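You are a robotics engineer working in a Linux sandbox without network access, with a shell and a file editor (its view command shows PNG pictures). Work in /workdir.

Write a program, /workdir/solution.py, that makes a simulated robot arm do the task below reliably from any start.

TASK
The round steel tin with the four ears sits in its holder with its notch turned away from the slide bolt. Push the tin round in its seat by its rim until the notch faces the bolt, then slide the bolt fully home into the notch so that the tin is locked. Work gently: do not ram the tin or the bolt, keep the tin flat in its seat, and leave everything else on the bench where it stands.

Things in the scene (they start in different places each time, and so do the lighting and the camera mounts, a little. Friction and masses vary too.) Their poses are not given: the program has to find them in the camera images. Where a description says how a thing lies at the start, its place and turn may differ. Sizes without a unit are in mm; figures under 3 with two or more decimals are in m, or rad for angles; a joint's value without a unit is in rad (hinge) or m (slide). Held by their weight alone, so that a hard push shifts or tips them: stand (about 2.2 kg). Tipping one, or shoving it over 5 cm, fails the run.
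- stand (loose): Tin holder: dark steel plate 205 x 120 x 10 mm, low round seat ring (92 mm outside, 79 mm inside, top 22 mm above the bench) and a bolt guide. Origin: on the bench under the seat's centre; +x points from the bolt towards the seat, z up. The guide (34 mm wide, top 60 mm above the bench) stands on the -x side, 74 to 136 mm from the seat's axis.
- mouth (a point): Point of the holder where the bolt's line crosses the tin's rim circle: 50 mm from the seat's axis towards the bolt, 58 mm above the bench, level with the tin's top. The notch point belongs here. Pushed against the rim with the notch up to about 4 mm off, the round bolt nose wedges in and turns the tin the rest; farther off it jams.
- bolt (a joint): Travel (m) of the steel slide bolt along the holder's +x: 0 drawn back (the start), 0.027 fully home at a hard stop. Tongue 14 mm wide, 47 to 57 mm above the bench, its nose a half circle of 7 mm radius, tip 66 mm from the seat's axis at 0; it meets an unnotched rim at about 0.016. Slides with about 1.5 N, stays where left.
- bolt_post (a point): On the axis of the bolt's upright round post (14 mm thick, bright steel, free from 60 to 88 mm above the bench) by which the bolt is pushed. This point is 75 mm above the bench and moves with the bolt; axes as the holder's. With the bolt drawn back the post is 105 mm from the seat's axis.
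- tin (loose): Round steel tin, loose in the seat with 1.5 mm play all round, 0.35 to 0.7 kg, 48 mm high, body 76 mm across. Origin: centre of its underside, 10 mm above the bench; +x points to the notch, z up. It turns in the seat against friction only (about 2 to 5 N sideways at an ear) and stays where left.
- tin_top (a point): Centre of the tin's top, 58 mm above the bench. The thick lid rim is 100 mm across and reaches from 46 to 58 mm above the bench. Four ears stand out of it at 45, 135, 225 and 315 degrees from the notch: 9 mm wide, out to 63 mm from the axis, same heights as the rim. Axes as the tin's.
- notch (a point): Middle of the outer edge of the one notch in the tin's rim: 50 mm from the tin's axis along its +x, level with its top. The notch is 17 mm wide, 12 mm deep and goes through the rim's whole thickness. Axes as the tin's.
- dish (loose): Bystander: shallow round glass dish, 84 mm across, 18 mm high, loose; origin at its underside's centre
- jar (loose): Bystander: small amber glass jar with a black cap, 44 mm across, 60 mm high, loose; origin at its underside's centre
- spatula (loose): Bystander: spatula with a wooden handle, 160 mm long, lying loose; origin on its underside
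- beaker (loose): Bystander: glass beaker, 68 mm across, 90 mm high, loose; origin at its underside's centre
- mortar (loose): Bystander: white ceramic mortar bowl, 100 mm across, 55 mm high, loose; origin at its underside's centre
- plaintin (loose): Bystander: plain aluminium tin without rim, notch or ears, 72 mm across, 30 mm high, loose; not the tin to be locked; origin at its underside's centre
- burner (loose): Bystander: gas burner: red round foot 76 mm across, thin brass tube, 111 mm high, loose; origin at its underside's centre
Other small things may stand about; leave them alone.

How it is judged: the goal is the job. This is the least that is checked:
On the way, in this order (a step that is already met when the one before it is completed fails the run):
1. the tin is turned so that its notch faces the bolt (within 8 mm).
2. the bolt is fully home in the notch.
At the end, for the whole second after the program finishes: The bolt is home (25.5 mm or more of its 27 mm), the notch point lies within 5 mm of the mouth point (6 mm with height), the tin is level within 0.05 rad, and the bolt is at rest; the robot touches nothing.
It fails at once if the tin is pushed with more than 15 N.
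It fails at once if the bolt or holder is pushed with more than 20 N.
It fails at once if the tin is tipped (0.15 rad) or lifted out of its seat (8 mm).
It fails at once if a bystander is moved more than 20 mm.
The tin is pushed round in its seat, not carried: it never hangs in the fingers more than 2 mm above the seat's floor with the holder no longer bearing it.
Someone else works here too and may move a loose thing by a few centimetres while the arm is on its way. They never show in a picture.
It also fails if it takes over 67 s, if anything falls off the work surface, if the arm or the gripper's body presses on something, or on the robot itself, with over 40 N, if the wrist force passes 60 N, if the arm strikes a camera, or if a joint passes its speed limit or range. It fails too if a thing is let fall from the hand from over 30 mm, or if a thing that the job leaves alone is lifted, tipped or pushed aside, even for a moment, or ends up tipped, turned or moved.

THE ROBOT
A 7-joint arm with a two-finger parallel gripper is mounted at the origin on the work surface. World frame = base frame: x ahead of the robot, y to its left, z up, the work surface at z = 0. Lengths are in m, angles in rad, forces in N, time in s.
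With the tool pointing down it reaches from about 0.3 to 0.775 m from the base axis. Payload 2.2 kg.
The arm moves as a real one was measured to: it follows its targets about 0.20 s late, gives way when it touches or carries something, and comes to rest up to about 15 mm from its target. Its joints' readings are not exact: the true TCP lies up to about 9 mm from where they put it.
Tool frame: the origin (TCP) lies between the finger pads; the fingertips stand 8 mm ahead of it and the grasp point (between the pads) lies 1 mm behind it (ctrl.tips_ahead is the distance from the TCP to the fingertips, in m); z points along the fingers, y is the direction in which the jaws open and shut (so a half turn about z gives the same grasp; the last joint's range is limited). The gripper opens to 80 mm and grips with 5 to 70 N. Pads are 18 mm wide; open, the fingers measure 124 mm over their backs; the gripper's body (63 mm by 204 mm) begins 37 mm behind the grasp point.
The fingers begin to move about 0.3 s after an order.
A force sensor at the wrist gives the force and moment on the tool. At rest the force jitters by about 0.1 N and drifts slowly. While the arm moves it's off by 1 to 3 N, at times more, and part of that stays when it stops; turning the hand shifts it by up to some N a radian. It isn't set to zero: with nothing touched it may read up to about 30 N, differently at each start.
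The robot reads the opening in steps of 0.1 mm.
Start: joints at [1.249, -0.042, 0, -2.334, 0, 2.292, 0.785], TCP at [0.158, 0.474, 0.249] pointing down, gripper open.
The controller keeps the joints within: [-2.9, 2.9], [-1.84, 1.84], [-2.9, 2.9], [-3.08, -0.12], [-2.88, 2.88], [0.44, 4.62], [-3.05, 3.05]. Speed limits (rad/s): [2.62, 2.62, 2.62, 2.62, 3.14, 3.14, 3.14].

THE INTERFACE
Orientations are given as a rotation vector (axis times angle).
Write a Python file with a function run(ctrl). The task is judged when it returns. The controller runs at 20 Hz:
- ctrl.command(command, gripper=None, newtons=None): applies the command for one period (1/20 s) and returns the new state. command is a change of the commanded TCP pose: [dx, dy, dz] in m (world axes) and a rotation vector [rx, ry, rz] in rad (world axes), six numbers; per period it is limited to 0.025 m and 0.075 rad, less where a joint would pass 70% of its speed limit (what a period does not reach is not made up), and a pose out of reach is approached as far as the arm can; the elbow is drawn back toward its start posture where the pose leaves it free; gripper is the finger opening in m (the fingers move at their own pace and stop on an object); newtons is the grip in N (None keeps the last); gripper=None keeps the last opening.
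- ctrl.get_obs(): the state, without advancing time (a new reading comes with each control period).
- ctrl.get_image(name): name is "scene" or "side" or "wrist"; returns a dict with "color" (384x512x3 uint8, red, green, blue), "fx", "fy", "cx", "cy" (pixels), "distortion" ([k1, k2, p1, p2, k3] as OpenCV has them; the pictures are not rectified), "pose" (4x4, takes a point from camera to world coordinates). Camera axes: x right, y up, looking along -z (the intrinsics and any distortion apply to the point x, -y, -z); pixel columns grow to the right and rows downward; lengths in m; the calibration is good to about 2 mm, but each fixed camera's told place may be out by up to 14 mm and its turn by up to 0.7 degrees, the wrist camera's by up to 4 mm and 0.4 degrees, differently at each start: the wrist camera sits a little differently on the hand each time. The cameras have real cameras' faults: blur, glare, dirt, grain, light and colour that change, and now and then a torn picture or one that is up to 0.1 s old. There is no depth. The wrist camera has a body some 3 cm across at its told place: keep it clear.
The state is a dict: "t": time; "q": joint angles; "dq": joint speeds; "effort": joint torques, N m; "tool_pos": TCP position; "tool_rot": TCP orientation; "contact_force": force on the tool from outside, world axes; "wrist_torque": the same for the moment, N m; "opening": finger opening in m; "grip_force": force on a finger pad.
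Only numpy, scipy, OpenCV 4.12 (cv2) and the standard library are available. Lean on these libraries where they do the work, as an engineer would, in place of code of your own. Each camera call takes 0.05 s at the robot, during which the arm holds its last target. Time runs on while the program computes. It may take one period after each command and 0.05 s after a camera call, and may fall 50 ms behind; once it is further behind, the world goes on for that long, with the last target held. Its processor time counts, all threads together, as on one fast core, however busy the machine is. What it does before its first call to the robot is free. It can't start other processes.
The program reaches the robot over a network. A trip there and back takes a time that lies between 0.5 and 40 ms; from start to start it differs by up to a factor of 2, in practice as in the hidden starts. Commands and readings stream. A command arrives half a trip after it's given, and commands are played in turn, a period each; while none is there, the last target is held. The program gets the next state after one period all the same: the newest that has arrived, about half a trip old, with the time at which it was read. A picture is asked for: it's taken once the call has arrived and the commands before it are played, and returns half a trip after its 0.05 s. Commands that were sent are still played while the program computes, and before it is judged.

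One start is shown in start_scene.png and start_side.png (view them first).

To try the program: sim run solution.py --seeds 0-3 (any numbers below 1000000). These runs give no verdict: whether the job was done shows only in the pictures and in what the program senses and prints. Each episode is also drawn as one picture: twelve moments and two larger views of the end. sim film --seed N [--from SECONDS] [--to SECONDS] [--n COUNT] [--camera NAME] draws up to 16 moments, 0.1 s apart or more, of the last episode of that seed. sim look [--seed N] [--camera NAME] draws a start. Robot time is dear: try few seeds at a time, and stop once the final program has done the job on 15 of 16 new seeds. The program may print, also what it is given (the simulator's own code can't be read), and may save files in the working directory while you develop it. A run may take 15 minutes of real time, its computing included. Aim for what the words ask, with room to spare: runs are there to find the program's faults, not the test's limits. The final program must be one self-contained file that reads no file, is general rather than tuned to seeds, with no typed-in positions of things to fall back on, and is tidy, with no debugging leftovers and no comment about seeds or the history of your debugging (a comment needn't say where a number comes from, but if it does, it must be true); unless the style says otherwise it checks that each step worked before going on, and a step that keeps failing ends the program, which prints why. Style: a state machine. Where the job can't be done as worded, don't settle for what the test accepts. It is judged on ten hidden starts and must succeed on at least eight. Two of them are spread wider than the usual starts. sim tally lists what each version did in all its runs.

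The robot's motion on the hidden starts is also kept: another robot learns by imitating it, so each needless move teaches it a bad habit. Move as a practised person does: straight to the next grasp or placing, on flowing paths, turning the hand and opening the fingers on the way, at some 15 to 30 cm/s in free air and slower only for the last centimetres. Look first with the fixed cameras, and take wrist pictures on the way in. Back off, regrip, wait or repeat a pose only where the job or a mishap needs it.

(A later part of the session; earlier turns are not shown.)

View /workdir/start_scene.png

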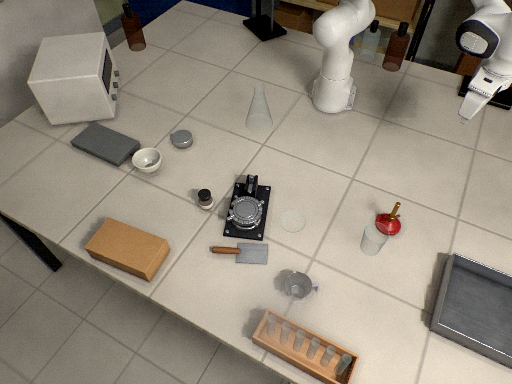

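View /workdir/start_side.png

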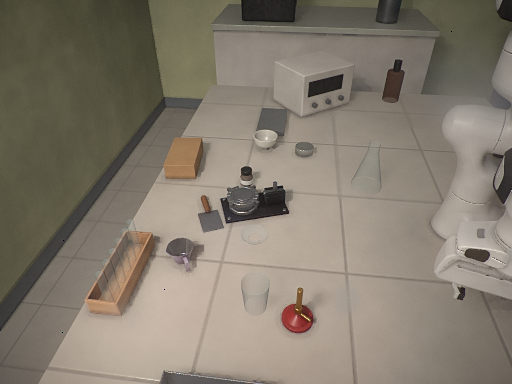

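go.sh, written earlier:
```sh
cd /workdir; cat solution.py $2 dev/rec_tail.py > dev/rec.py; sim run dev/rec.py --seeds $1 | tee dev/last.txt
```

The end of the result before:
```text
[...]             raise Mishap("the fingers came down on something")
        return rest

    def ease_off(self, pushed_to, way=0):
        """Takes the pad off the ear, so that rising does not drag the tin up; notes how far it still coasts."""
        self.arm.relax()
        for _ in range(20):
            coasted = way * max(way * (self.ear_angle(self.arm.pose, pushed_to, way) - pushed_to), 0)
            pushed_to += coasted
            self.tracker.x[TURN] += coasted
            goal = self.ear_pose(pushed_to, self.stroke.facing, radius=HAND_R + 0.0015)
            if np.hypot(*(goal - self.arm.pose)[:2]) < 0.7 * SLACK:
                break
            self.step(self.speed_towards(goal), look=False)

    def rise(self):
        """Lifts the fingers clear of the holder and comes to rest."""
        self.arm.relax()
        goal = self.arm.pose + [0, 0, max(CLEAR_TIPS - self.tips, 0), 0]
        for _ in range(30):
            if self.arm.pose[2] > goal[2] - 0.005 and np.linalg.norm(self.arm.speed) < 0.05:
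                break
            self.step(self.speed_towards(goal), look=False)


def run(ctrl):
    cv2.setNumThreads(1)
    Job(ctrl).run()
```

```bash
cd /workdir; PYTHONPATH=dev python - <<'E'
from ed import edit
s=open('solution.py').read()
def span(a,b): return s[s.index(a):s.index(b)]
edit(("from collections import namedtuple","from collections import Counter, namedtuple"),
("        self.periods = self.mishaps = 0\n","        self.stop_felt = False\n        self.periods = 0  # since the last wrist picture\n        self.mishaps = Counter()\n"),
("self.mishaps += 1","self.mishaps[state] += 1"),("if self.mishaps > MISHAPS_ALLOWED or","if self.mishaps[state] == TRIES or"),
("self.mishaps % 3]","self.mishaps[State.APPROACH]]"),
(span("STRADDLE = 0.020","\n# ear: its angle"),'''STRADDLE = 0.020                 # finger opening around an ear
SLACK = STRADDLE / 2 - EAR_HALF  # from a centred ear to either pad
HAND_R = RIM_R + 0.009 + 0.004   # the pads, 18 mm wide, pass 4 mm outside the rim
ALIGNED = 0.0035 / RIM_R         # within this turn the bolt's round nose finds the notch
RIM_TRAVEL = 0.014               # up to this travel the bolt cannot touch the rim
IN_NOTCH = 0.024                 # from this travel on, the whole nose is inside the notch
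LOOK_TIPS, CLEAR_TIPS, POST_TIPS, EAR_TIPS = 0.190, 0.108, 0.075, 0.051  # fingertip heights
CRUISE, CREEP = 0.28, 0.045                                              # m/s
YAW_RATE, TURN_RATE, SLOW_TURN_RATE = 1.3, 0.65, 0.18                    # rad/s
EAR_FORCE, BOLT_FORCE = 2.2, 1.5                                         # N, the pushes to expect
STOP_FORCE, BUMP_FORCE, JAM_FORCE = 2.0, 6.0, 10.0                       # N, the rises that end a move
TRIES, TIME_ALLOWED = 3, 62.0                                            # for each step; s in all
'''),
('''            at_stop = travel > NEARLY_HOME and halted and rise > STOP_FORCE
            if at_stop or travel > BOLT_TRAVEL + 0.002 or''','''            self.stop_felt = travel > IN_NOTCH and halted and rise > STOP_FORCE
            if self.stop_felt or travel > BOLT_TRAVEL + 0.003 or'''),
("        if tracker.x[BOLT] < NEARLY_HOME or","        least = IN_NOTCH if self.stop_felt else BOLT_TRAVEL - 0.001  # pictures tell the travel to about 1 mm\n        if tracker.x[BOLT] < least or"),
("< 0.77\n","< 0.775\n"),
("        trim = self.trim + self.KI * error * dt * np.interp(np.linalg.norm(self.model_speed[:3]), [0.05, 0.09], [1, 0.15])\n",
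"        calm = np.interp(np.linalg.norm(self.model_speed[:3]), [0.05, 0.09], [1, 0.15])  # no wind-up in fast moves\n        trim = self.trim + calm * self.KI * error * dt\n"),
(span("        tracker, planned_for, rest =","            goal = self.ear_pose(self.stroke_angle(planned"),'''        tracker, rest = self.tracker, self.arm.force.copy()
        self.stroke, planned_for, jar_unknown = self.plan_stroke(), tracker.x.copy(), tracker.jar is None
        for _ in self.within(9, "the hand does not get to the ear"):
            moved = (np.abs(wrap(tracker.x - planned_for))[[0, 1, TURN]] > [0.01, 0.01, 0.2]).any()
            high = self.tips > POST_TOP + 0.015
            if moved and not high:
                raise Mishap("the tin moved under the hand")
            if moved or (high and jar_unknown and tracker.jar is not None):
                return State.STRADDLE_EAR
'''),
(span("        fits = []\n","        if touching is None:\n            fresh"),'''        fits, guess = [], self.x.copy()
        if touching == SLIDE:
            travels = np.linspace(0, BOLT_TRAVEL, 28)
            self.bolt_scores.append(sweep(view, guess, np.vstack([TONGUE_EDGES, POST_EDGES]), BOLT, travels, 3))
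            guess[BOLT] = travels[np.argmax(sum(self.bolt_scores))]
        if self.locked:
            turn, bolt = 2 if touching == TIN else 1, 2 if touching == SLIDE else 0.3
            fits.append(self.fit(view, guess, variances(0.8, 0.4, 0.4, turn, bolt)))
'''),
("    def update(self, shot, touching):\n",'''    def update(self, shot, touching):
        """Takes in a wrist picture; touching is the part that the fingers are working on, if any."""
'''),
("        return jacobian @ np.linalg.solve","        return jacobian @ np.linalg.solve"),
("    STOPPING_TIME = 0.17\n    KP","\n    STOPPING_TIME = 0.17  # the tool coasts this long after a slow push is called off\n    KP"),
)
E
sed -i 's/T.steady=True;/T.steady=True;T.bolt_scores.append(0);/' dev/t11.py; python dev/t16.py
cat > dev/fault.py <<'E'

# fault injection: a short reach forces two strokes, and the last of them stops early
_tt,_hr=Job.turn_tin,Job.has_room
def _turn(self):
    first=self.stroke.short==0 and not hasattr(self,'f')
    if first: self.f=1
    Arm.STOPPING_TIME=0.45 if first else 0.17
    return _tt(self)
Job.turn_tin=_turn
Job.has_room=lambda s,a,f:_hr(s,a,f) and abs(wrap(a))<2.6
E
bash dev/go.sh 0 dev/fault.py; python dev/sum.py; python dev/show.py 64578 5 | grep ' yaw ' | cut -c1-140
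```

```text
none [ 737.7 -241.3    0.0  -14.8    0.0    0.0    0.0    0.0  -53.0    0.0]
none [726.1 291.5   0.0  11.8   0.0   0.0   0.0   0.0 146.8   0.0]
strokes needed [560, 30, 6, 2]
[27.3  1.4  3.6  2.1  8.1 16.9  0.0]
[28.9  1.8  3.6  2.0  8.9 15.7  0.0]
[16.6  1.6  1.8  1.9 10.5 15.2  0.0]
[15.5  1.6  2.2  1.6  6.3 14.8  0.0]
[16.4  1.5  3.1  1.7  4.1  8.7  0.0]
seed 0: ran (23.74 s, 0.28 s of it while the program computed)
  peaks (forces smoothed over 0.04 s; joint_speed as a share of its limit): {'wrist_N': 4.65, 'joint_speed': 0.45}
  printed:
    TURN_TIN did not work: the notch did not stop at the bolt
    Tin locked: the bolt is seen at 26.1 mm.
    rec 64578
seed 0 drawn, picture: /workdir/pics/film_19_0.png
1 run
== 64578 mount [ 2.6 -1.5  1.1] holder [568.9 -34.7   4.0 -33.6] coarse off [19.0 -7.9 -0.4] first-last [-0.1  1.2  0.3] stroke [135.0   0.0 135.3   0.0]
   approach@0.5 straddle_ear@2.9 turn_tin@4.8 ease_off@6.8 rise@7.1 straddle_ear@7.9 turn_tin@10.6 ease_off@13.1 rise@13.3 straddle_ear@14.2 turn_tin@15.4 ease_off@15.9 reach_post@16.2 slide_bolt@19.5 withdraw@21.4 end 22.3
   minq 0.67 misses [] ev [56  1  1  1] turn0 -117 r 60.9-63.6 z 49.9-52.5 F 3.3 entry in 0.2 side 1.1
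   notch off: by pad 1.3 seen 1.9 end 1.5 bolt0 -0.1 hand 26.4 seen [12.5 26.4 26.0 25.8 26.1]
 0.47 approach [-604.1  202.7  241.6] r 637.2 yaw 105 v 48 err [0.0 0.0 0.0] F [0.0 0.0 0.0] [0.0 0.0]
 0.72 approach [-596.2  200.2  238.6] r 628.9 yaw 103 v 198 err [-0.4 -0.1  1.5] F [-0.3  1.5 -0.3] [0.0 0.0]
 0.97 approach [-556.0  188.2  234.7] r 587.0 yaw 100 v 277 err [-2.4  2.3  3.2] F [-0.8  1.6 -1.3] [0.0 0.0]
 1.22 approach [-489.7  163.5  230.0] r 516.3 yaw 97 v 277 err [-3.4  4.3  2.2] F [ 1.4 -1.4 -1.4] [0.0 0.0]
 1.47 approach [-424.7  135.7  225.1] r 445.9 yaw 94 v 277 err [-2.0  2.5  1.3] F [ 0.2 -0.4 -0.6] [0.0 0.0]
 1.72 approach [-360.6  108.7  220.1] r 376.7 yaw 92 v 277 err [-0.3  1.9  0.7] F [ 2.1  0.0 -0.4] [0.0 0.0]
 1.97 approach [-298.8   82.2  215.8] r 310.0 yaw 89 v 277 err [ 1.3  0.2 -0.1] F [ 0.0 -2.1 -0.5] [0.0 0.0]
 2.22 approach [-237.7   56.9  210.4] r 244.5 yaw 86 v 277 err [ 2.9 -3.3 -0.6] F [-1.6  0.3  0.2] [0.0 0.0]
 2.47 approach [-171.9   31.8  205.8] r 174.8 yaw 83 v 269 err [ 1.9 -1.6 -1.8] F [ 0.7 -0.2  0.0] [0.0 0.0]
 2.85 straddle [-109.1   -2.8  196.6] r 110.0 yaw 79 v 242 err [ 2.5 -4.4 -2.2] F [-0.2 -2.4  0.8] [-117.5   -0.2]
 3.16 straddle [-51.9 -25.6 183.2] r 58.8 yaw 84 v 206 err [ 2.0 -4.5 -3.5] F [-0.3 -0.9 -0.7] [-117.4   -0.2]
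 3.47 straddle [-10.8 -44.4 149.7] r 46.5 yaw 96 v 157 err [ 0.4 -4.2 -3.5] F [ 0.3 -0.4 -0.2] [-117.2   -0.1]
 3.78 straddle [ 13.3 -57.4 112.5] r 59.7 yaw 105 v 113 err [ 1.3 -1.7 -1.4] F [-0.6 -0.6  0.6] [-116.9   -0.1]
 4.10 straddle [ 20.3 -59.6  82.4] r 63.5 yaw 108 v 64 err [-0.0 -0.7 -0.3] F [-0.2 -0.4 -0.4] [-116.8    0.0]
 4.42 straddle [ 20.9 -59.8  64.2] r 63.7 yaw 108 v 45 err [0.7 0.1 0.7] F [ 0.4  0.9 -0.3] [-117.0    0.1]
 4.72 straddle [ 20.2 -60.2  53.7] r 63.9 yaw 108 v 12 err [ 0.9 -0.2  0.3] F [ 0.3 -0.0 -0.1] [-116.6    0.2]
 5.03 turn_tin [ 22.0 -58.2  49.9] r 62.4 yaw 109 v 23 err [-0.1 -0.4  0.8] F [-0.0 -0.1 -0.5] [-116.6    0.2]
 5.35 turn_tin [ 30.9 -53.7  51.4] r 61.7 yaw 114 v 41 err [-1.8  2.0 -0.3] F [0.4 0.6 0.2] [-113.0    0.2]
 5.67 turn_tin [ 39.9 -47.8  52.2] r 61.6 yaw 123 v 41 err [-1.2  2.3 -1.0] F [0.3 0.4 0.8] [-102.8    0.2]
 5.98 turn_tin [ 47.5 -40.6  52.1] r 62.0 yaw 133 v 33 err [-1.5  1.3 -1.1] F [0.9 0.8 1.2] [-93.4   0.2]
 6.29 turn_tin [ 52.8 -34.2  51.7] r 62.3 yaw 140 v 20 err [-1.2  0.8 -0.7] F [0.2 2.7 1.2] [-85.3   0.2]
 6.54 turn_tin [ 55.2 -31.2  50.9] r 63.0 yaw 144 v 11 err [-0.7  0.4 -0.1] F [0.4 2.6 0.6] [-81.1   0.2]
 6.79 ease_off [ 56.6 -28.9  50.5] r 63.3 yaw 147 v 30 err [0.0 0.0 0.0] F [0.5 2.3 0.1] [-78.8   0.2]
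 7.04 ease_off [ 56.4 -31.4  49.2] r 64.3 yaw 147 v 4 err [0.2 1.1 0.8] F [0.0 1.3 0.0] [-77.7   0.2]
 7.29 rise     [ 55.7 -32.2  49.6] r 64.1 yaw 147 v 138 err [ 0.3 -1.9  1.6] F [ 0.4  1.6 -1.1] [-77.7   0.2]
 7.54 rise     [ 56.9 -29.7  72.8] r 63.9 yaw 147 v 72 err [-0.7  1.2  3.4] F [ 0.9  0.7 -0.7] [-77.7   0.2]
 7.79 rise     [ 57.8 -29.0  99.8] r 64.4 yaw 147 v 23 err [ 0.2  3.2 -0.4] F [0.8 0.7 0.5] [-77.7   0.2]
 8.10 straddle [ 55.3 -28.8 107.8] r 61.6 yaw 147 v 93 err [-0.9  1.6  1.6] F [0.4 0.3 0.4] [-77.6   0.2]
 8.41 straddle [ 38.0 -34.9 105.5] r 51.1 yaw 136 v 80 err [1.0 1.3 2.7] F [-0.1  1.0  0.2] [-77.6   0.2]
 8.72 straddle [ 13.9 -41.1 106.8] r 43.7 yaw 118 v 69 err [0.1 2.1 1.2] F [ 0.4 -0.7  0.8] [-77.7   0.1]
 9.04 straddle [ -6.6 -46.7 107.0] r 48.2 yaw 99 v 55 err [0.5 1.0 0.9] F [-0.5  0.2  0.7] [-77.8  -0.0]
 9.36 straddle [-23.1 -50.7 106.0] r 57.1 yaw 80 v 76 err [ 0.5  0.2 -0.1] F [ 1.1 -0.3  0.1] [-77.9  -0.1]
 9.67 straddle [-35.6 -53.2  89.9] r 65.4 yaw 65 v 60 err [ 2.1 -2.4 -1.7] F [ 0.3 -1.6  0.9] [-78.0  -0.2]
 9.97 straddle [-36.0 -55.0  70.4] r 67.0 yaw 58 v 43 err [ 3.7 -1.1 -0.8] F [-0.4 -0.2 -0.6] [-78.0  -0.3]
10.29 straddle [-32.1 -53.1  59.4] r 63.2 yaw 57 v 25 err [ 0.5  1.4 -0.8] F [ 0.7 -1.7  0.0] [-77.8  -0.3]
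10.61 turn_tin [-33.3 -52.7  51.0] r 63.3 yaw 57 v 23 err [ 0.3 -0.3  0.7] F [ 0.6 -1.5 -0.3] [-77.8  -0.3]
10.93 turn_tin [-27.3 -53.5  51.1] r 60.9 yaw 60 v 41 err [-2.1 -0.4 -0.3] F [ 0.6 -1.5 -0.7] [-77.8  -0.3]
11.23 turn_tin [-14.2 -60.9  51.7] r 62.3 yaw 69 v 41 err [-0.3  3.5 -0.5] F [ 0.6  0.4 -0.6] [-65.9  -0.3]
11.54 turn_tin [ -4.9 -62.2  51.8] r 61.9 yaw 79 v 41 err [-1.0  1.0 -0.6] F [ 0.1 -0.5 -1.5] [-57.0  -0.2]
11.86 turn_tin [  6.9 -62.6  51.9] r 62.4 yaw 89 v 41 err [-1.3  1.0 -0.7] F [-0.5  0.5  0.0] [-46.2  -0.2]
12.18 turn_tin [ 17.8 -60.2  52.1] r 62.0 yaw 100 v 41 err [-1.5  0.3 -0.9] F [ 0.5  0.4 -0.6] [-36.0  -0.2]
12.49 turn_tin [ 28.4 -55.6  52.4] r 61.6 yaw 111 v 41 err [-1.7  0.2 -1.0] F [1.6 1.5 0.4] [-25.3  -0.2]
12.80 turn_tin [ 37.4 -50.6  52.3] r 62.3 yaw 121 v 31 err [-1.9  0.2 -1.2] F [0.9 1.5 0.4] [-16.0  -0.2]
13.11 ease_off [ 44.5 -45.3  51.4] r 62.7 yaw 128 v 13 err [-0.0  1.3  0.1] F [0.9 0.5 0.5] [-7.7 -0.2]
13.36 rise     [ 40.8 -48.4  48.0] r 62.7 yaw 127 v 60 err [ 0.1 -1.4  0.8] F [-0.0  1.0 -0.4] [-6.5 -0.2]
13.61 rise     [ 42.5 -48.1  55.8] r 63.5 yaw 127 v 110 err [ 0.5 -1.4  3.0] F [ 0.4  0.8 -1.4] [-6.5 -0.2]
13.86 rise     [ 45.3 -47.8  86.6] r 65.1 yaw 127 v 49 err [2.3 0.8 1.4] F [0.4 1.4 0.4] [-6.5 -0.2]
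14.11 rise     [ 44.9 -47.3 104.2] r 64.5 yaw 127 v 11 err [2.0 1.8 0.3] F [0.3 0.7 0.6] [-6.5 -0.2]
14.43 straddle [ 41.1 -46.6 105.9] r 61.4 yaw 128 v 92 err [0.1 1.1 0.3] F [0.1 0.9 0.2] [-6.5 -0.2]
14.74 straddle [ 37.1 -48.9  79.7] r 60.8 yaw 129 v 51 err [-1.9 -2.5  0.3] F [-0.2  1.1 -0.6] [-6.5 -0.1]
15.06 straddle [ 40.6 -48.5  63.7] r 62.7 yaw 129 v 39 err [-0.9 -0.1 -0.7] F [0.5 0.8 0.6] [-6.6 -0.1]
15.37 turn_tin [ 40.1 -49.6  51.6] r 63.2 yaw 129 v 23 err [ 0.1 -0.7  1.0] F [-0.3  0.6 -0.7] [-6.7 -0.1]
15.68 turn_tin [ 43.4 -46.9  51.3] r 63.3 yaw 129 v 22 err [-0.2  0.7 -0.4] F [-0.0 -0.3 -0.2] [-6.7 -0.1]
15.99 ease_off [ 49.0 -41.4  51.4] r 63.6 yaw 133 v 19 err [-0.1  1.2  0.0] F [0.1 1.1 0.2] [-2.1 -0.1]
16.31 reach_po [ 45.8 -46.2  48.3] r 64.7 yaw 133 v 78 err [ 0.0 -0.3  3.0] F [-0.3  1.2 -0.3] [-1.2 -0.1]
16.62 reach_po [ 48.2 -46.6  69.2] r 66.7 yaw 133 v 106 err [1.4 1.6 2.7] F [ 0.4  0.7 -1.0] [-1.2 -0.1]
16.93 reach_po [ 36.3 -42.5  97.1] r 55.6 yaw 127 v 128 err [2.2 2.8 1.7] F [-1.5 -0.5 -0.4] [-1.1 -0.1]
17.24 reach_po [  2.2 -31.7 106.2] r 32.5 yaw 110 v 115 err [-1.9  3.1  2.4] F [-0.8  0.1  0.3] [-1.0 -0.1]
17.56 reach_po [-31.6 -24.0 106.1] r 41.3 yaw 91 v 105 err [-1.1  1.7  1.7] F [ 1.1  1.3 -2.6] [-1.0 -0.1]
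17.88 reach_po [-59.4 -18.0 106.8] r 63.5 yaw 72 v 94 err [-0.8  1.3  1.1] F [ 1.3 -0.6 -0.9] [-1.2 -0.1]
18.19 reach_po [-85.0 -11.6 106.9] r 87.0 yaw 53 v 81 err [-0.6  0.3  0.8] F [-1.3 -2.5 -1.1] [-1.3 -0.1]
18.50 reach_po [-105.8   -7.1  107.5] r 107.2 yaw 35 v 65 err [-0.2  0.8  0.5] F [ 0.5 -1.9 -0.7] [-1.3 -0.1]
18.81 reach_po [-122.9   -2.9  107.8] r 124.1 yaw 17 v 39 err [0.5 0.5 0.2] F [1.9 0.7 0.3] [-1.4 -0.1]
19.12 reach_po [-132.3   -2.0  100.4] r 133.4 yaw 5 v 70 err [ 2.0  1.4 -2.1] F [ 1.7 -2.6  0.6] [-1.3 -0.2]
19.44 reach_po [-130.9   -2.2   80.1] r 132.0 yaw -0 v 16 err [ 1.7  2.8 -1.1] F [ 1.9 -1.1 -0.8] [-1.4 -0.1]
19.76 slide_bo [-126.9   -0.0   73.8] r 127.8 yaw -1 v 35 err [-0.5  0.5  0.4] F [ 2.0 -1.4 -0.1] [-1.4  0.7]
20.07 slide_bo [-117.1    0.7   74.7] r 118.2 yaw -0 v 35 err [-0.6 -0.7  0.1] F [ 0.8 -0.4 -0.8] [-1.3  2.6]
20.38 slide_bo [-108.3    0.8   74.8] r 109.4 yaw -0 v 20 err [-0.0 -0.6  0.2] F [ 0.9 -0.9 -0.7] [-1.2 12.5]
20.63 slide_bo [-103.3    0.7   74.9] r 104.4 yaw -0 v 20 err [-0.3 -0.6  0.2] F [ 1.0 -1.2 -0.9] [-1.2 12.5]
20.88 slide_bo [-98.7   0.7  74.9] r 99.8 yaw -0 v 14 err [-0.2 -0.6  0.1] F [ 0.6 -1.1 -0.6] [-1.2 12.5]
21.13 slide_bo [-95.1   0.6  74.9] r 96.2 yaw -0 v 12 err [ 0.3 -0.6  0.1] F [ 0.3 -0.5 -0.5] [-1.2 12.5]
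21.38 withdraw [-94.6   0.7  74.9] r 95.7 yaw -0 v 30 err [0.0 0.0 0.0] F [-2.6 -1.3  0.9] [-1.2 12.5]
21.69 withdraw [-98.3   0.5  72.5] r 99.3 yaw -0 v 54 err [-1.3  0.3  1.1] F [ 2.1 -1.4  0.0] [-1.0 26.4]
22.01 withdraw [-105.3    1.8   81.4] r 106.2 yaw -0 v 52 err [-0.8 -0.6  3.9] F [ 2.0 -0.6 -0.3] [-1.0 26.0]
22.32 withdraw [-107.1    1.6  104.2] r 108.1 yaw -0 v 9 err [-0.6 -1.2 -0.6] F [ 2.3 -0.8  0.0] [-0.8 25.8]
```

```bash
cd /workdir; bash dev/go.sh 15,16,21,22; python dev/sum.py; sed -n '1,/^# -* tracking/p' solution.py
```

View /workdir/dev/s0.png

```text
seed 15: ran (16.52 s, 0.27 s of it while the program computed)
  peaks (forces smoothed over 0.04 s; joint_speed as a share of its limit): {'wrist_N': 4.48, 'joint_speed': 0.24}
  printed:
    Tin locked: the bolt is seen at 27.0 mm.
    rec 57580
seed 16: ran (16.48 s, 0.22 s of it while the program computed)
  peaks (forces smoothed over 0.04 s; joint_speed as a share of its limit): {'wrist_N': 6.3, 'joint_speed': 0.41}
  printed:
    Tin locked: the bolt is seen at 27.2 mm.
    rec 31282
seed 21: ran (13.72 s, 0.24 s of it while the program computed)
  peaks (forces smoothed over 0.04 s; joint_speed as a share of its limit): {'wrist_N': 4.56, 'joint_speed': 0.51}
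  printed:
    Tin locked: the bolt is seen at 25.9 mm.
    rec 51147
seed 22: ran (16.02 s, 0.22 s of it while the program computed)
  peaks (forces smoothed over 0.04 s; joint_speed as a share of its limit): {'wrist_N': 5.82, 'joint_speed': 0.4}
  printed:
    Tin locked: the bolt is seen at 25.8 mm.
    rec 45585
seed 15 drawn, picture: /workdir/pics/film_23_15.png
seed 16 drawn, picture: /workdir/pics/film_23_16.png
seed 21 drawn, picture: /workdir/pics/film_23_21.png
seed 22 drawn, picture: /workdir/pics/film_23_22.png
4 run
== 57580 mount [-0.2  3.5  2.0] holder [595.8 171.3   4.1 -31.7] coarse off [10.4 -7.7 -1.1] first-last [-0.7  1.0  0.4] stroke [ 135.0 -180.0  134.5    0.0]
   approach@0.5 straddle_ear@2.4 turn_tin@4.5 ease_off@9.6 reach_post@9.9 slide_bolt@12.3 withdraw@14.2 end 15.2
   minq 0.67 misses [] ev [100   0   0   0] turn0 138 r 62.4-64.1 z 48.4-52.4 F 2.4 entry in -0.2 side 1.6
   notch off: by pad 0.6 seen -0.3 end -0.2 bolt0 -0.1 hand 27.0 seen [10.3 27.1 27.0 27.1 27.0]
== 31282 mount [2.6 0.7 1.8] holder [ 641.4 -140.1    3.9  -10.8] coarse off [-3.8 -4.8  0.2] first-last [-0.8  2.7  1.0] stroke [135.0   0.0 135.5   0.0]
   approach@0.5 straddle_ear@3.3 turn_tin@5.2 ease_off@8.7 reach_post@8.9 slide_bolt@12.4 withdraw@14.2 end 15.1
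   minq 0.64 misses [] ev [92  0  4  0] turn0 -83 r 61.9-63.9 z 49.5-52.1 F 2.3 entry in 0.2 side 2.9
   notch off: by pad -0.7 seen -0.9 end -0.7 bolt0 0.1 hand 26.6 seen [ 9.5 27.0 27.0 27.4 27.2]
== 51147 mount [-0.2 -0.0  0.2] holder [549.1 125.8   4.6 -28.4] coarse off [-7.5 16.5  2.1] first-last [-1.4 -0.7  0.5] stroke [45.0  0.0 45.3  0.0]
   approach@0.5 straddle_ear@2.3 turn_tin@4.3 ease_off@7.3 reach_post@7.6 slide_bolt@9.6 withdraw@11.4 end 12.4
   minq 0.64 misses [] ev [143   0   4   0] turn0 73 r 62.1-63.7 z 47.4-51.4 F 2.9 entry in 0.4 side 1.1
   notch off: by pad 0.4 seen 0.3 end 0.0 bolt0 -0.6 hand 25.7 seen [15.8 25.5 25.5 26.0 25.9]
== 45585 mount [ 2.5 -0.5 -1.7] holder [644.9 -22.0   5.1  10.5] coarse off [18.0 -5.7  2.3] first-last [-1.1  1.7  1.2] stroke [135.0   0.0 135.5   0.0]
   approach@0.5 straddle_ear@2.8 turn_tin@4.8 ease_off@8.2 reach_post@8.5 slide_bolt@11.9 withdraw@13.7 end 14.7
   minq 0.65 misses [] ev [117   2   0   0] turn0 -87 r 61.8-63.4 z 49.6-52.9 F 2.5 entry in 1.0 side 0.5
   notch off: by pad 0.5 seen 0.1 end 0.1 bolt0 -0.7 hand 25.7 seen [10.2 25.8 25.8 26.0 25.8]
"""Turns the eared tin in its seat until its notch faces the slide bolt, then slides the bolt home.

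The fixed cameras find the holder. From then on an edge model of holder, tin and bolt is fitted to
wrist pictures taken on the move. The fingers straddle an ear without gripping it and one pad pushes
it round; then the closed fingers push the bolt's post.
"""
from collections import Counter, namedtuple
from enum import Enum, auto

import cv2
import numpy as np
from scipy.spatial.transform import Rotation

# ---------------------------------------------------------------- geometry (m, rad), in the holder's frame
PLATE_X, PLATE_Y, PLATE_TOP = (-0.137, 0.068), 0.060, 0.010
SCREW_X, SCREW_Y, SCREW_R, SCREW_TOP = (-0.124, 0.056), 0.049, 0.006, 0.0135
GUIDE_X, GUIDE_Y, GUIDE_TOP = (-0.136, -0.074), 0.017, 0.060
BOLT_R, NOSE_X, TONGUE_TOP, POST_X, POST_TOP, BOLT_TRAVEL = 0.007, -0.073, 0.057, -0.105, 0.088, 0.027
RIM_R, BODY_R, RIM_BOTTOM, TIN_TOP = 0.050, 0.038, 0.046, 0.058
EAR_R, EAR_HALF, NOTCH_HALF = 0.063, 0.0045, 0.0085
EARS = np.radians([45, 135, 225, 315])
SEAT_PLAY = 0.0015
JAR_R, JAR_TOP = 0.022, 0.060
PAD_HALF, PAD_Z = 0.0085, -0.0015  # a pad as it shows in pictures, in the tool frame
WORKSPACE_CENTRE, WORKSPACE_HALF = np.array([0.53, 0.0]), np.array([0.3, 0.5])  # the part of the bench searched

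# The estimate: the holder's place, heading and tilt, the tin's play in the seat, the turn of the
# notch away from the bolt, and the bolt's travel.
POS, YAW, TILT, PLAY, TURN, BOLT = slice(0, 3), 3, slice(4, 6), slice(6, 8), 8, 9
HOLDER, TIN, SLIDE = range(3)


def wrap(angle):
    return (angle + np.pi) % (2 * np.pi) - np.pi


def spin(points, angle):
    c, s = np.cos(angle), np.sin(angle)
    return np.asarray(points, float) @ np.array([[c, s, 0], [-s, c, 0], [0, 0, 1]])


def box(xs, half_y, zs):
    return np.array([[x, y, z] for x in xs for y in (-half_y, half_y) for z in zs])


def circle(radius, z, angles=np.radians(np.arange(0, 360, 10)), x=0.0, y=0.0):
    return np.column_stack([x + radius * np.cos(angles), y + radius * np.sin(angles), np.full(len(angles), z)])


def to_world(x, points, part=HOLDER):
    """Places points of the holder, the tin or the bolt according to the estimate x."""
    points, part = np.asarray(points, float), np.asarray(part)[..., None]
    points = np.where(part == TIN, spin(points, np.pi + x[TURN]) + [*x[PLAY], 0], points)
    points = points + (part == SLIDE) * np.array([x[BOLT], 0, 0])
    pivot, tilt = np.array([0, 0, TIN_TOP]), Rotation.from_rotvec([*x[TILT], 0]).as_matrix()
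    return spin(points - pivot, x[YAW]) @ tilt.T + pivot + x[POS]


# ---------------------------------------------------------------- pictures
class View:
    """A grey picture with its camera model."""

    def __init__(self, shot):
        self.grey = cv2.transform(cv2.medianBlur(shot["color"], 3).astype(np.float32), np.full((1, 3), 1 / 3))
        self.grey = cv2.GaussianBlur(self.grey, None, 0.8)
        self.floor = 1.0 + 0.15 * np.percentile(self.grey[::8, ::8], 75)
        self.pose = np.array(shot["pose"], float)
        self.focal = np.array([shot["fx"], shot["fy"]])
        self.centre = np.array([shot["cx"], shot["cy"]])
        self.distortion = np.asarray(shot["distortion"], float)
        self.hidden = np.pad(np.zeros(np.subtract(self.grey.shape, 8), np.uint8), 4, constant_values=1)

    @property
    def eye(self):
        return self.pose[:3, 3]

    def project(self, points):
        p = (points - self.eye) @ self.pose[:3, :3]
        depth = np.maximum(-p[..., 2], 0.01)
        x, y = p[..., 0] / depth, -p[..., 1] / depth
        k1, k2, p1, p2, k3 = self.distortion
        r2 = np.minimum(x * x + y * y, 1.5)  # the polynomial folds back far outside the picture
        radial = 1 + r2 * (k1 + r2 * (k2 + r2 * k3))
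        u = x * radial + 2 * p1 * x * y + p2 * (r2 + 2 * x * x)
        v = y * radial + 2 * p2 * x * y + p1 * (r2 + 2 * y * y)
        return np.stack([u, v], -1) * self.focal + self.centre

    def read(self, pixels, image=None):
        return cv2.remap(self.grey if image is None else image, pixels.astype(np.float32), None,
                         cv2.INTER_LINEAR, borderMode=cv2.BORDER_REPLICATE)

    def plan(self, centre, half, step, z):
        """Pixels of a level grid of 2 * half + 1 points a side; rows run along world y."""
        x, y = np.meshgrid(*[c + step * np.arange(-n, n + 1) for c, n in zip(centre, np.broadcast_to(half, 2))])
        return self.project(np.stack([x, y, np.full_like(x, z)], -1))

    def cover(self, mask, solids, margin=3):
        """The mask with the outlines of convex solids added."""
        mask = mask.copy()
        for points in solids:
            hull = cv2.convexHull(np.int32(np.round(self.project(points))))
            cv2.fillConvexPoly(mask, hull, 1)
            cv2.polylines(mask, [hull], True, 1, 2 * margin)
        return mask

    def clear(self, points, mask):
        return self.read(self.project(points)[None], mask)[0] == 0

    def normals(self, points, ahead):
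        """Pixels of edge points and their outward normals; an edge runs with its inside on the left."""
        pixels = self.project(points)
        along = self.project(ahead) - pixels
        along /= np.linalg.norm(along, axis=-1, keepdims=True) + 1e-9
        return pixels, along[..., ::-1] * [-1, 1]

    def profiles(self, pixels, normals, reach):
        """Fall in brightness along each normal, absolute and relative, from -reach to reach pixels."""
        line = pixels[:, None] + np.arange(-reach - 1, reach + 2)[:, None] * normals[:, None]
        side = 1.5 * normals[:, None, ::-1] * [-1, 1]
        grey = (self.read(line - side) + self.read(line) + self.read(line + side)) / 3
        fall = grey[:, :-2] - grey[:, 2:]
        return fall, fall / (grey[:, 1:-1] + self.floor)


# ---------------------------------------------------------------- edge models
# A row of an edge table: a point, a point just ahead on the edge, the polarity (1: brighter inside,
# -1: darker inside, 0: either) and the part it belongs to.
def edge_rows(points, ahead, polarity, part):
    return np.column_stack([points, ahead, np.full(len(points), polarity), np.full(len(points), part)])


def line_edge(a, b, count, polarity, part=HOLDER):
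    points = np.linspace(a, b, count + 2)[1:-1]
    return edge_rows(points, points + 0.01 * np.subtract(b, a), polarity, part)


def arc_edge(radius, z, degrees, polarity, part, x=0.0, y=0.0):
    angles = np.radians(degrees)
    return edge_rows(circle(radius, z, angles, x, y), circle(radius, z, angles + 0.01, x, y), polarity, part)


def faces(edges, eye):
    """Whether the wall under each level edge is turned to the eye."""
    along, sight = edges[:, 3:5] - edges[:, :2], eye[:2] - edges[:, :2]
    return along[:, 1] * sight[:, 0] > along[:, 0] * sight[:, 1]


def ear_edges():
    rows = []
    for angle in EARS:
        c = spin([[RIM_R, -EAR_HALF, TIN_TOP], [EAR_R, -EAR_HALF, TIN_TOP],
                  [EAR_R, EAR_HALF, TIN_TOP], [RIM_R, EAR_HALF, TIN_TOP]], angle)
        rows += [line_edge(c[i], c[i + 1], count, 0, TIN) for i, count in enumerate((4, 3, 4))]
    return np.vstack(rows)


EAR_EDGES = ear_edges()
RIM_EDGES = arc_edge(RIM_R, TIN_TOP, [a for a in range(15, 346, 3) if abs(a % 90 - 45) > 8], 0, TIN)
NOTCH_EDGES = np.vstack([line_edge([RIM_R, -NOTCH_HALF, TIN_TOP], [BODY_R, -NOTCH_HALF, TIN_TOP], 4, 0, TIN),
                         line_edge([BODY_R, NOTCH_HALF, TIN_TOP], [RIM_R, NOTCH_HALF, TIN_TOP], 4, 0, TIN)])
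PLATE_CORNERS = box(PLATE_X, PLATE_Y, [PLATE_TOP])[[0, 2, 3, 1, 0]]
PLATE_EDGES = np.vstack([line_edge(PLATE_CORNERS[i], PLATE_CORNERS[i + 1], count, -1)
                         for i, count in enumerate((40, 24, 40, 24))])
SCREW_EDGES = np.vstack([arc_edge(SCREW_R, SCREW_TOP, range(0, 360, 36), 1, HOLDER, x, y)
                         for x in SCREW_X for y in (-SCREW_Y, SCREW_Y)])
TONGUE_EDGES = np.vstack([arc_edge(BOLT_R, TONGUE_TOP, range(-90, 91, 20), 1, SLIDE, NOSE_X),
                          line_edge([POST_X, -BOLT_R, TONGUE_TOP], [NOSE_X, -BOLT_R, TONGUE_TOP], 8, 1, SLIDE),
                          line_edge([NOSE_X, BOLT_R, TONGUE_TOP], [POST_X, BOLT_R, TONGUE_TOP], 8, 1, SLIDE)])
POST_EDGES = arc_edge(BOLT_R, POST_TOP, range(0, 360, 24), 0, SLIDE, POST_X)
POST_SOLID = np.vstack([circle(BOLT_R, z, x=POST_X) for z in (TONGUE_TOP, POST_TOP)])
PLATE_SOLID = box(PLATE_X, PLATE_Y, (0, PLATE_TOP))
GUIDE_SOLID = box(GUIDE_X, GUIDE_Y, (PLATE_TOP, GUIDE_TOP))
TIN_SOLID = np.vstack([circle(RIM_R, TIN_TOP), circle(RIM_R, RIM_BOTTOM), circle(0.046, PLATE_TOP)])
EAR_SOLIDS = [spin(box((RIM_R, EAR_R), EAR_HALF, (RIM_BOTTOM, TIN_TOP)), angle) for angle in EARS]


def visible_edges(view, x):
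    """The edges of holder, tin and bolt that the view should show, taken from the top down."""
    eye = spin(view.eye - x[POS], -x[YAW])
    plate = PLATE_EDGES.copy()
    plate[np.ix_(faces(plate, eye), [2, 5])] = 0  # where the plate's side shows, its outline lies on the bench
    layers = [(POST_EDGES, [to_world(x, POST_SOLID, SLIDE)]),
              (np.vstack([TONGUE_EDGES, RIM_EDGES, EAR_EDGES, NOTCH_EDGES]),
               [to_world(x, GUIDE_SOLID)] + [to_world(x, solid, TIN) for solid in [TIN_SOLID] + EAR_SOLIDS]),
              (np.vstack([plate, SCREW_EDGES]), [])]
    mask, seen = view.hidden, []
    for edges, solids in layers:
        seen.append(edges[view.clear(to_world(x, edges[:, :3], edges[:, 7]), mask)])
        mask = view.cover(mask, solids)
    return np.vstack(seen)


def edge_strength(contrast, polarity):
    """Maps relative contrast to 0..1, so that dark and bright pictures count alike."""
    contrast = np.where(polarity == 0, np.abs(contrast), np.maximum(polarity * contrast, 0))
    return contrast ** 2 / (contrast ** 2 + np.where(polarity == 0, 0.10, 0.20) ** 2)


def fit_edges(view, edges, place, start, prior, covariance, reach):
    """Robustly fits the parameters of place(x, points, parts) to the picture's edges within reach pixels.

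    Returns the parameters and how well each edge point was matched (0..1).
    """
    points, polarity, part = edges[:, :3], edges[:, 6:7], edges[:, 7]
    pixels, normals = view.normals(place(start, points, part), place(start, edges[:, 3:6], part))
    moved = view.project(np.array([place(start + d, points, part) for d in 1e-5 * np.eye(len(start))]))
    jacobian = np.einsum("knc,nc->nk", moved - pixels, normals) / 1e-5

    fall, contrast = view.profiles(pixels, normals, reach + 1)
    before, at, after = np.abs(fall[:, :-2]), np.abs(fall[:, 1:-1]), np.abs(fall[:, 2:])
    peak = (at > before) & (at >= after)
    offsets = np.arange(-reach, reach + 1) + peak * 0.5 * (after - before) / np.maximum(2 * at - before - after, 1e-6)
    strength = peak * edge_strength(contrast[:, 1:-1], polarity)

    information, step = np.linalg.inv(covariance), np.zeros(len(start))
    for sigma in np.geomspace(reach / 2, 1.2, 10):
        likely = strength * np.exp(-0.5 * ((offsets - (jacobian @ step)[:, None]) / sigma) ** 2)
        total = likely.sum(axis=1)
        target = (likely * offsets).sum(axis=1) / (total + 1e-9)
        match = total / (total + 0.15)
        weighted = jacobian.T * match / (2 * sigma) ** 2
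        normal = weighted @ jacobian + information
        step = np.linalg.solve(normal, weighted @ target + information @ (prior - start))
    return start + step, match


def pad_edges(opening):
    """Outline of the two dark finger pads as the wrist camera sees them, in the tool frame."""
    h, y = PAD_HALF, opening / 2 - 0.0005
    right = np.array([[h, y + 0.008, h], [h, y, h], [-h, y, h], [-h, y, -h], [-h, y + 0.008, -h]]) + [0, 0, PAD_Z]
    return np.vstack([line_edge(a, b, 8, -1) for c in (right, right[::-1] * [1, -1, 1]) for a, b in zip(c, c[1:])])


def finger_solids(opening):
    """Convex pieces that enclose the fingers, in the tool frame."""
    def piece(side, *levels):
        return np.array([[x, side * (opening / 2 + y), z] for z, half, ys in levels for x in (-half, half) for y in ys])
    tip, neck, root = (0.008, 0.009, (0, 0.015)), (-0.010, 0.010, (0, 0.019)), (-0.040, 0.012, (0.006, 0.028))
    return [piece(side, *levels) for side in (-1, 1) for levels in ((tip, neck), (neck, root))]


# ---------------------------------------------------------------- searches
def find_circles(view, xy, z, radii, reach, step, hidden, dark=False):
    """Centre and score (0..1) of the best level concentric circles within reach of xy, dark inside if asked."""
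    order = 1 if dark else 2  # doubling a slope's angle drops its sign
    half, n = round(max(radii) / step) + 4, round(reach / step)
    pixels = view.plan(xy, half + n, step, z)
    plan = np.log(view.read(pixels) + view.floor)
    slope = (cv2.Sobel(plan, -1, 1, 0) + 1j * cv2.Sobel(plan, -1, 0, 1)) / 4
    field = slope ** order / (np.abs(slope) ** order + 0.1 ** order) * (view.read(pixels, hidden) == 0)
    grid = step * np.arange(-half, half + 1)
    spoke = grid + 1j * grid[:, None]
    rings = sum(np.exp(-0.5 * ((np.abs(spoke) - r) / 0.0015) ** 2) for r in radii)
    kernel = rings / rings.sum() * np.exp(1j * order * np.angle(spoke))
    score = sum(cv2.matchTemplate(np.float32(part(field)), np.float32(part(kernel)), cv2.TM_CCORR)
                for part in (np.real, np.imag))
    _, best, _, at = cv2.minMaxLoc(score)
    return xy + step * (np.array(at) - n), best


def sweep(view, x, edges, index, values, reach):
    """Summed edge strength with one entry of the estimate set to each of the values."""
    both = np.stack([edges[:, :3], edges[:, 3:6]])
    placed = np.concatenate([to_world(np.r_[x[:index], v, x[index + 1:]], both, edges[:, 7]) for v in values], axis=1)
    _, contrast = view.profiles(*view.normals(*placed), reach)
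    strength = edge_strength(contrast, np.tile(edges[:, 6:7], (len(values), 1))).max(axis=1)
    return (strength * view.clear(placed[0], view.hidden)).reshape(len(values), -1).sum(axis=1)


def search(view, x):
    """A fresh first guess from this picture alone, for a holder that is not where x has it."""
    x = x.copy()
    x[TILT] = x[PLAY] = 0
    x[:2], _ = find_circles(view, x[:2], x[2] + TIN_TOP, (RIM_R, BODY_R), 0.09, 0.00125, view.hidden)
    yaws = x[YAW] + np.radians(np.arange(-30, 31, 2))
    x[YAW] = yaws[np.argmax(sweep(view, x, np.vstack([PLATE_EDGES[::2], TONGUE_EDGES[::2]]), YAW, yaws, 3))]
    turns = x[TURN] + np.radians(np.arange(-44, 45, 2))
    x[TURN] = turns[np.argmax(sweep(view, x, EAR_EDGES, TURN, turns, 1))]
    return x


def notch_evidence(view, x):
    """How unlike the rim beside it each of the four places between the ears looks; NaN where hidden."""
    radius, across = np.meshgrid(np.linspace(0.040, 0.0485, 6),
                                 np.add.outer([-0.0145, 0, 0.0145], np.linspace(-0.004, 0.004, 7)))
    patch = np.stack([np.sqrt(radius ** 2 - across ** 2), across, np.full_like(radius, TIN_TOP)], -1).reshape(-1, 3)
    evidence = np.full(4, np.nan)
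    for k in range(4):
        points = to_world(x, spin(patch, k * np.pi / 2), TIN)
        if view.clear(points, view.hidden).all():
            shade = np.log(view.read(view.project(points)[None]) + view.floor)
            left, middle, right = np.median(shade.reshape(3, 7, 6), axis=1)
            evidence[k] = np.abs(middle - np.median([left, middle, right], axis=0)).mean()
    return evidence


def find_jar(view, x):
    """Where the jar's black cap is, if it shows near the holder."""
    holder = [to_world(x, solid) for solid in (PLATE_SOLID, GUIDE_SOLID, circle(EAR_R, TIN_TOP))]
    hidden, z = view.cover(view.hidden, holder), x[2] + JAR_TOP
    xy, _ = find_circles(view, x[:2], z, (JAR_R,), 0.16, 0.002, hidden, dark=True)
    cap = arc_edge(JAR_R, z, range(0, 360, 10), -1, HOLDER)
    shift, match = fit_edges(view, cap, lambda s, points, _: points + s, np.r_[xy, 0], np.r_[xy, 0],
                             np.eye(3) * 0.004 ** 2, 6)
    return shift[:2] if np.mean(match * view.clear(cap[:, :3] + shift, hidden)) > 0.38 else None


def find_burner(shot, view):
    """Where the burner's red foot is, if it shows."""
    step, colour = 0.006, shot["color"].astype(np.float32)
    half = np.round(WORKSPACE_HALF / step).astype(int)
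    red = (colour[..., 0] + colour[..., 2] - 2 * colour[..., 1:].max(axis=2)) / (colour.sum(axis=2) + 20)
    _, most, _, at = cv2.minMaxLoc(cv2.blur(view.read(view.plan(WORKSPACE_CENTRE, half, step, 0.01), red), (10, 10)))
    return WORKSPACE_CENTRE + (at - half) * step if most > 0.12 else None


def holder_template(eye, xy, yaw, step, half):
    """Shades and mask of the holder with its tin on the bench, seen from eye and mapped onto a level grid."""
    shade = np.full((2 * half + 1,) * 2, 255, np.uint8)
    for solid, tone in ((PLATE_SOLID, 0), (GUIDE_SOLID, 20), (TIN_SOLID, 170)):
        rays = spin(solid, yaw) + [*xy, 0] - eye
        flat = eye[:2] + rays[:, :2] * (PLATE_TOP - eye[2]) / rays[:, 2:]
        hull = cv2.convexHull(np.int32(np.round(((flat - xy) / step + half) * 16)))
        cv2.fillConvexPoly(shade, hull, tone, shift=4)
    band = cv2.getStructuringElement(cv2.MORPH_ELLIPSE, (2 * round(0.02 / step) + 1,) * 2)
    return np.float32(shade), np.float32(cv2.dilate(np.uint8(shade < 255), band))


def match_holder(view, xy, reach, yaws, step):
    """Score, place and heading of the best template match within reach of xy."""
    half, n = round(0.2 / step), np.round(np.asarray(reach) / step).astype(int)
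    plan = np.sqrt(view.read(view.plan(xy, n + half, step, PLATE_TOP)))
    matches = []
    for yaw in yaws:
        shade, mask = holder_template(view.eye, xy, yaw, step, half)
        score = cv2.matchTemplate(plan, shade, cv2.TM_CCOEFF_NORMED, mask=mask)
        _, best, _, at = cv2.minMaxLoc(np.where(np.abs(score) <= 1, score, 0))
        matches.append((best, xy + (at - n) * step, wrap(yaw)))
    return max(matches, key=lambda match: match[0])


def find_holder(view):
    _, xy, yaw = match_holder(view, WORKSPACE_CENTRE, WORKSPACE_HALF, np.radians(np.arange(0, 360, 12)), 0.008)
    return match_holder(view, xy, (0.024, 0.024), yaw + np.radians(np.arange(-10, 11, 2.5)), 0.004)


# ---------------------------------------------------------------- tracking
```

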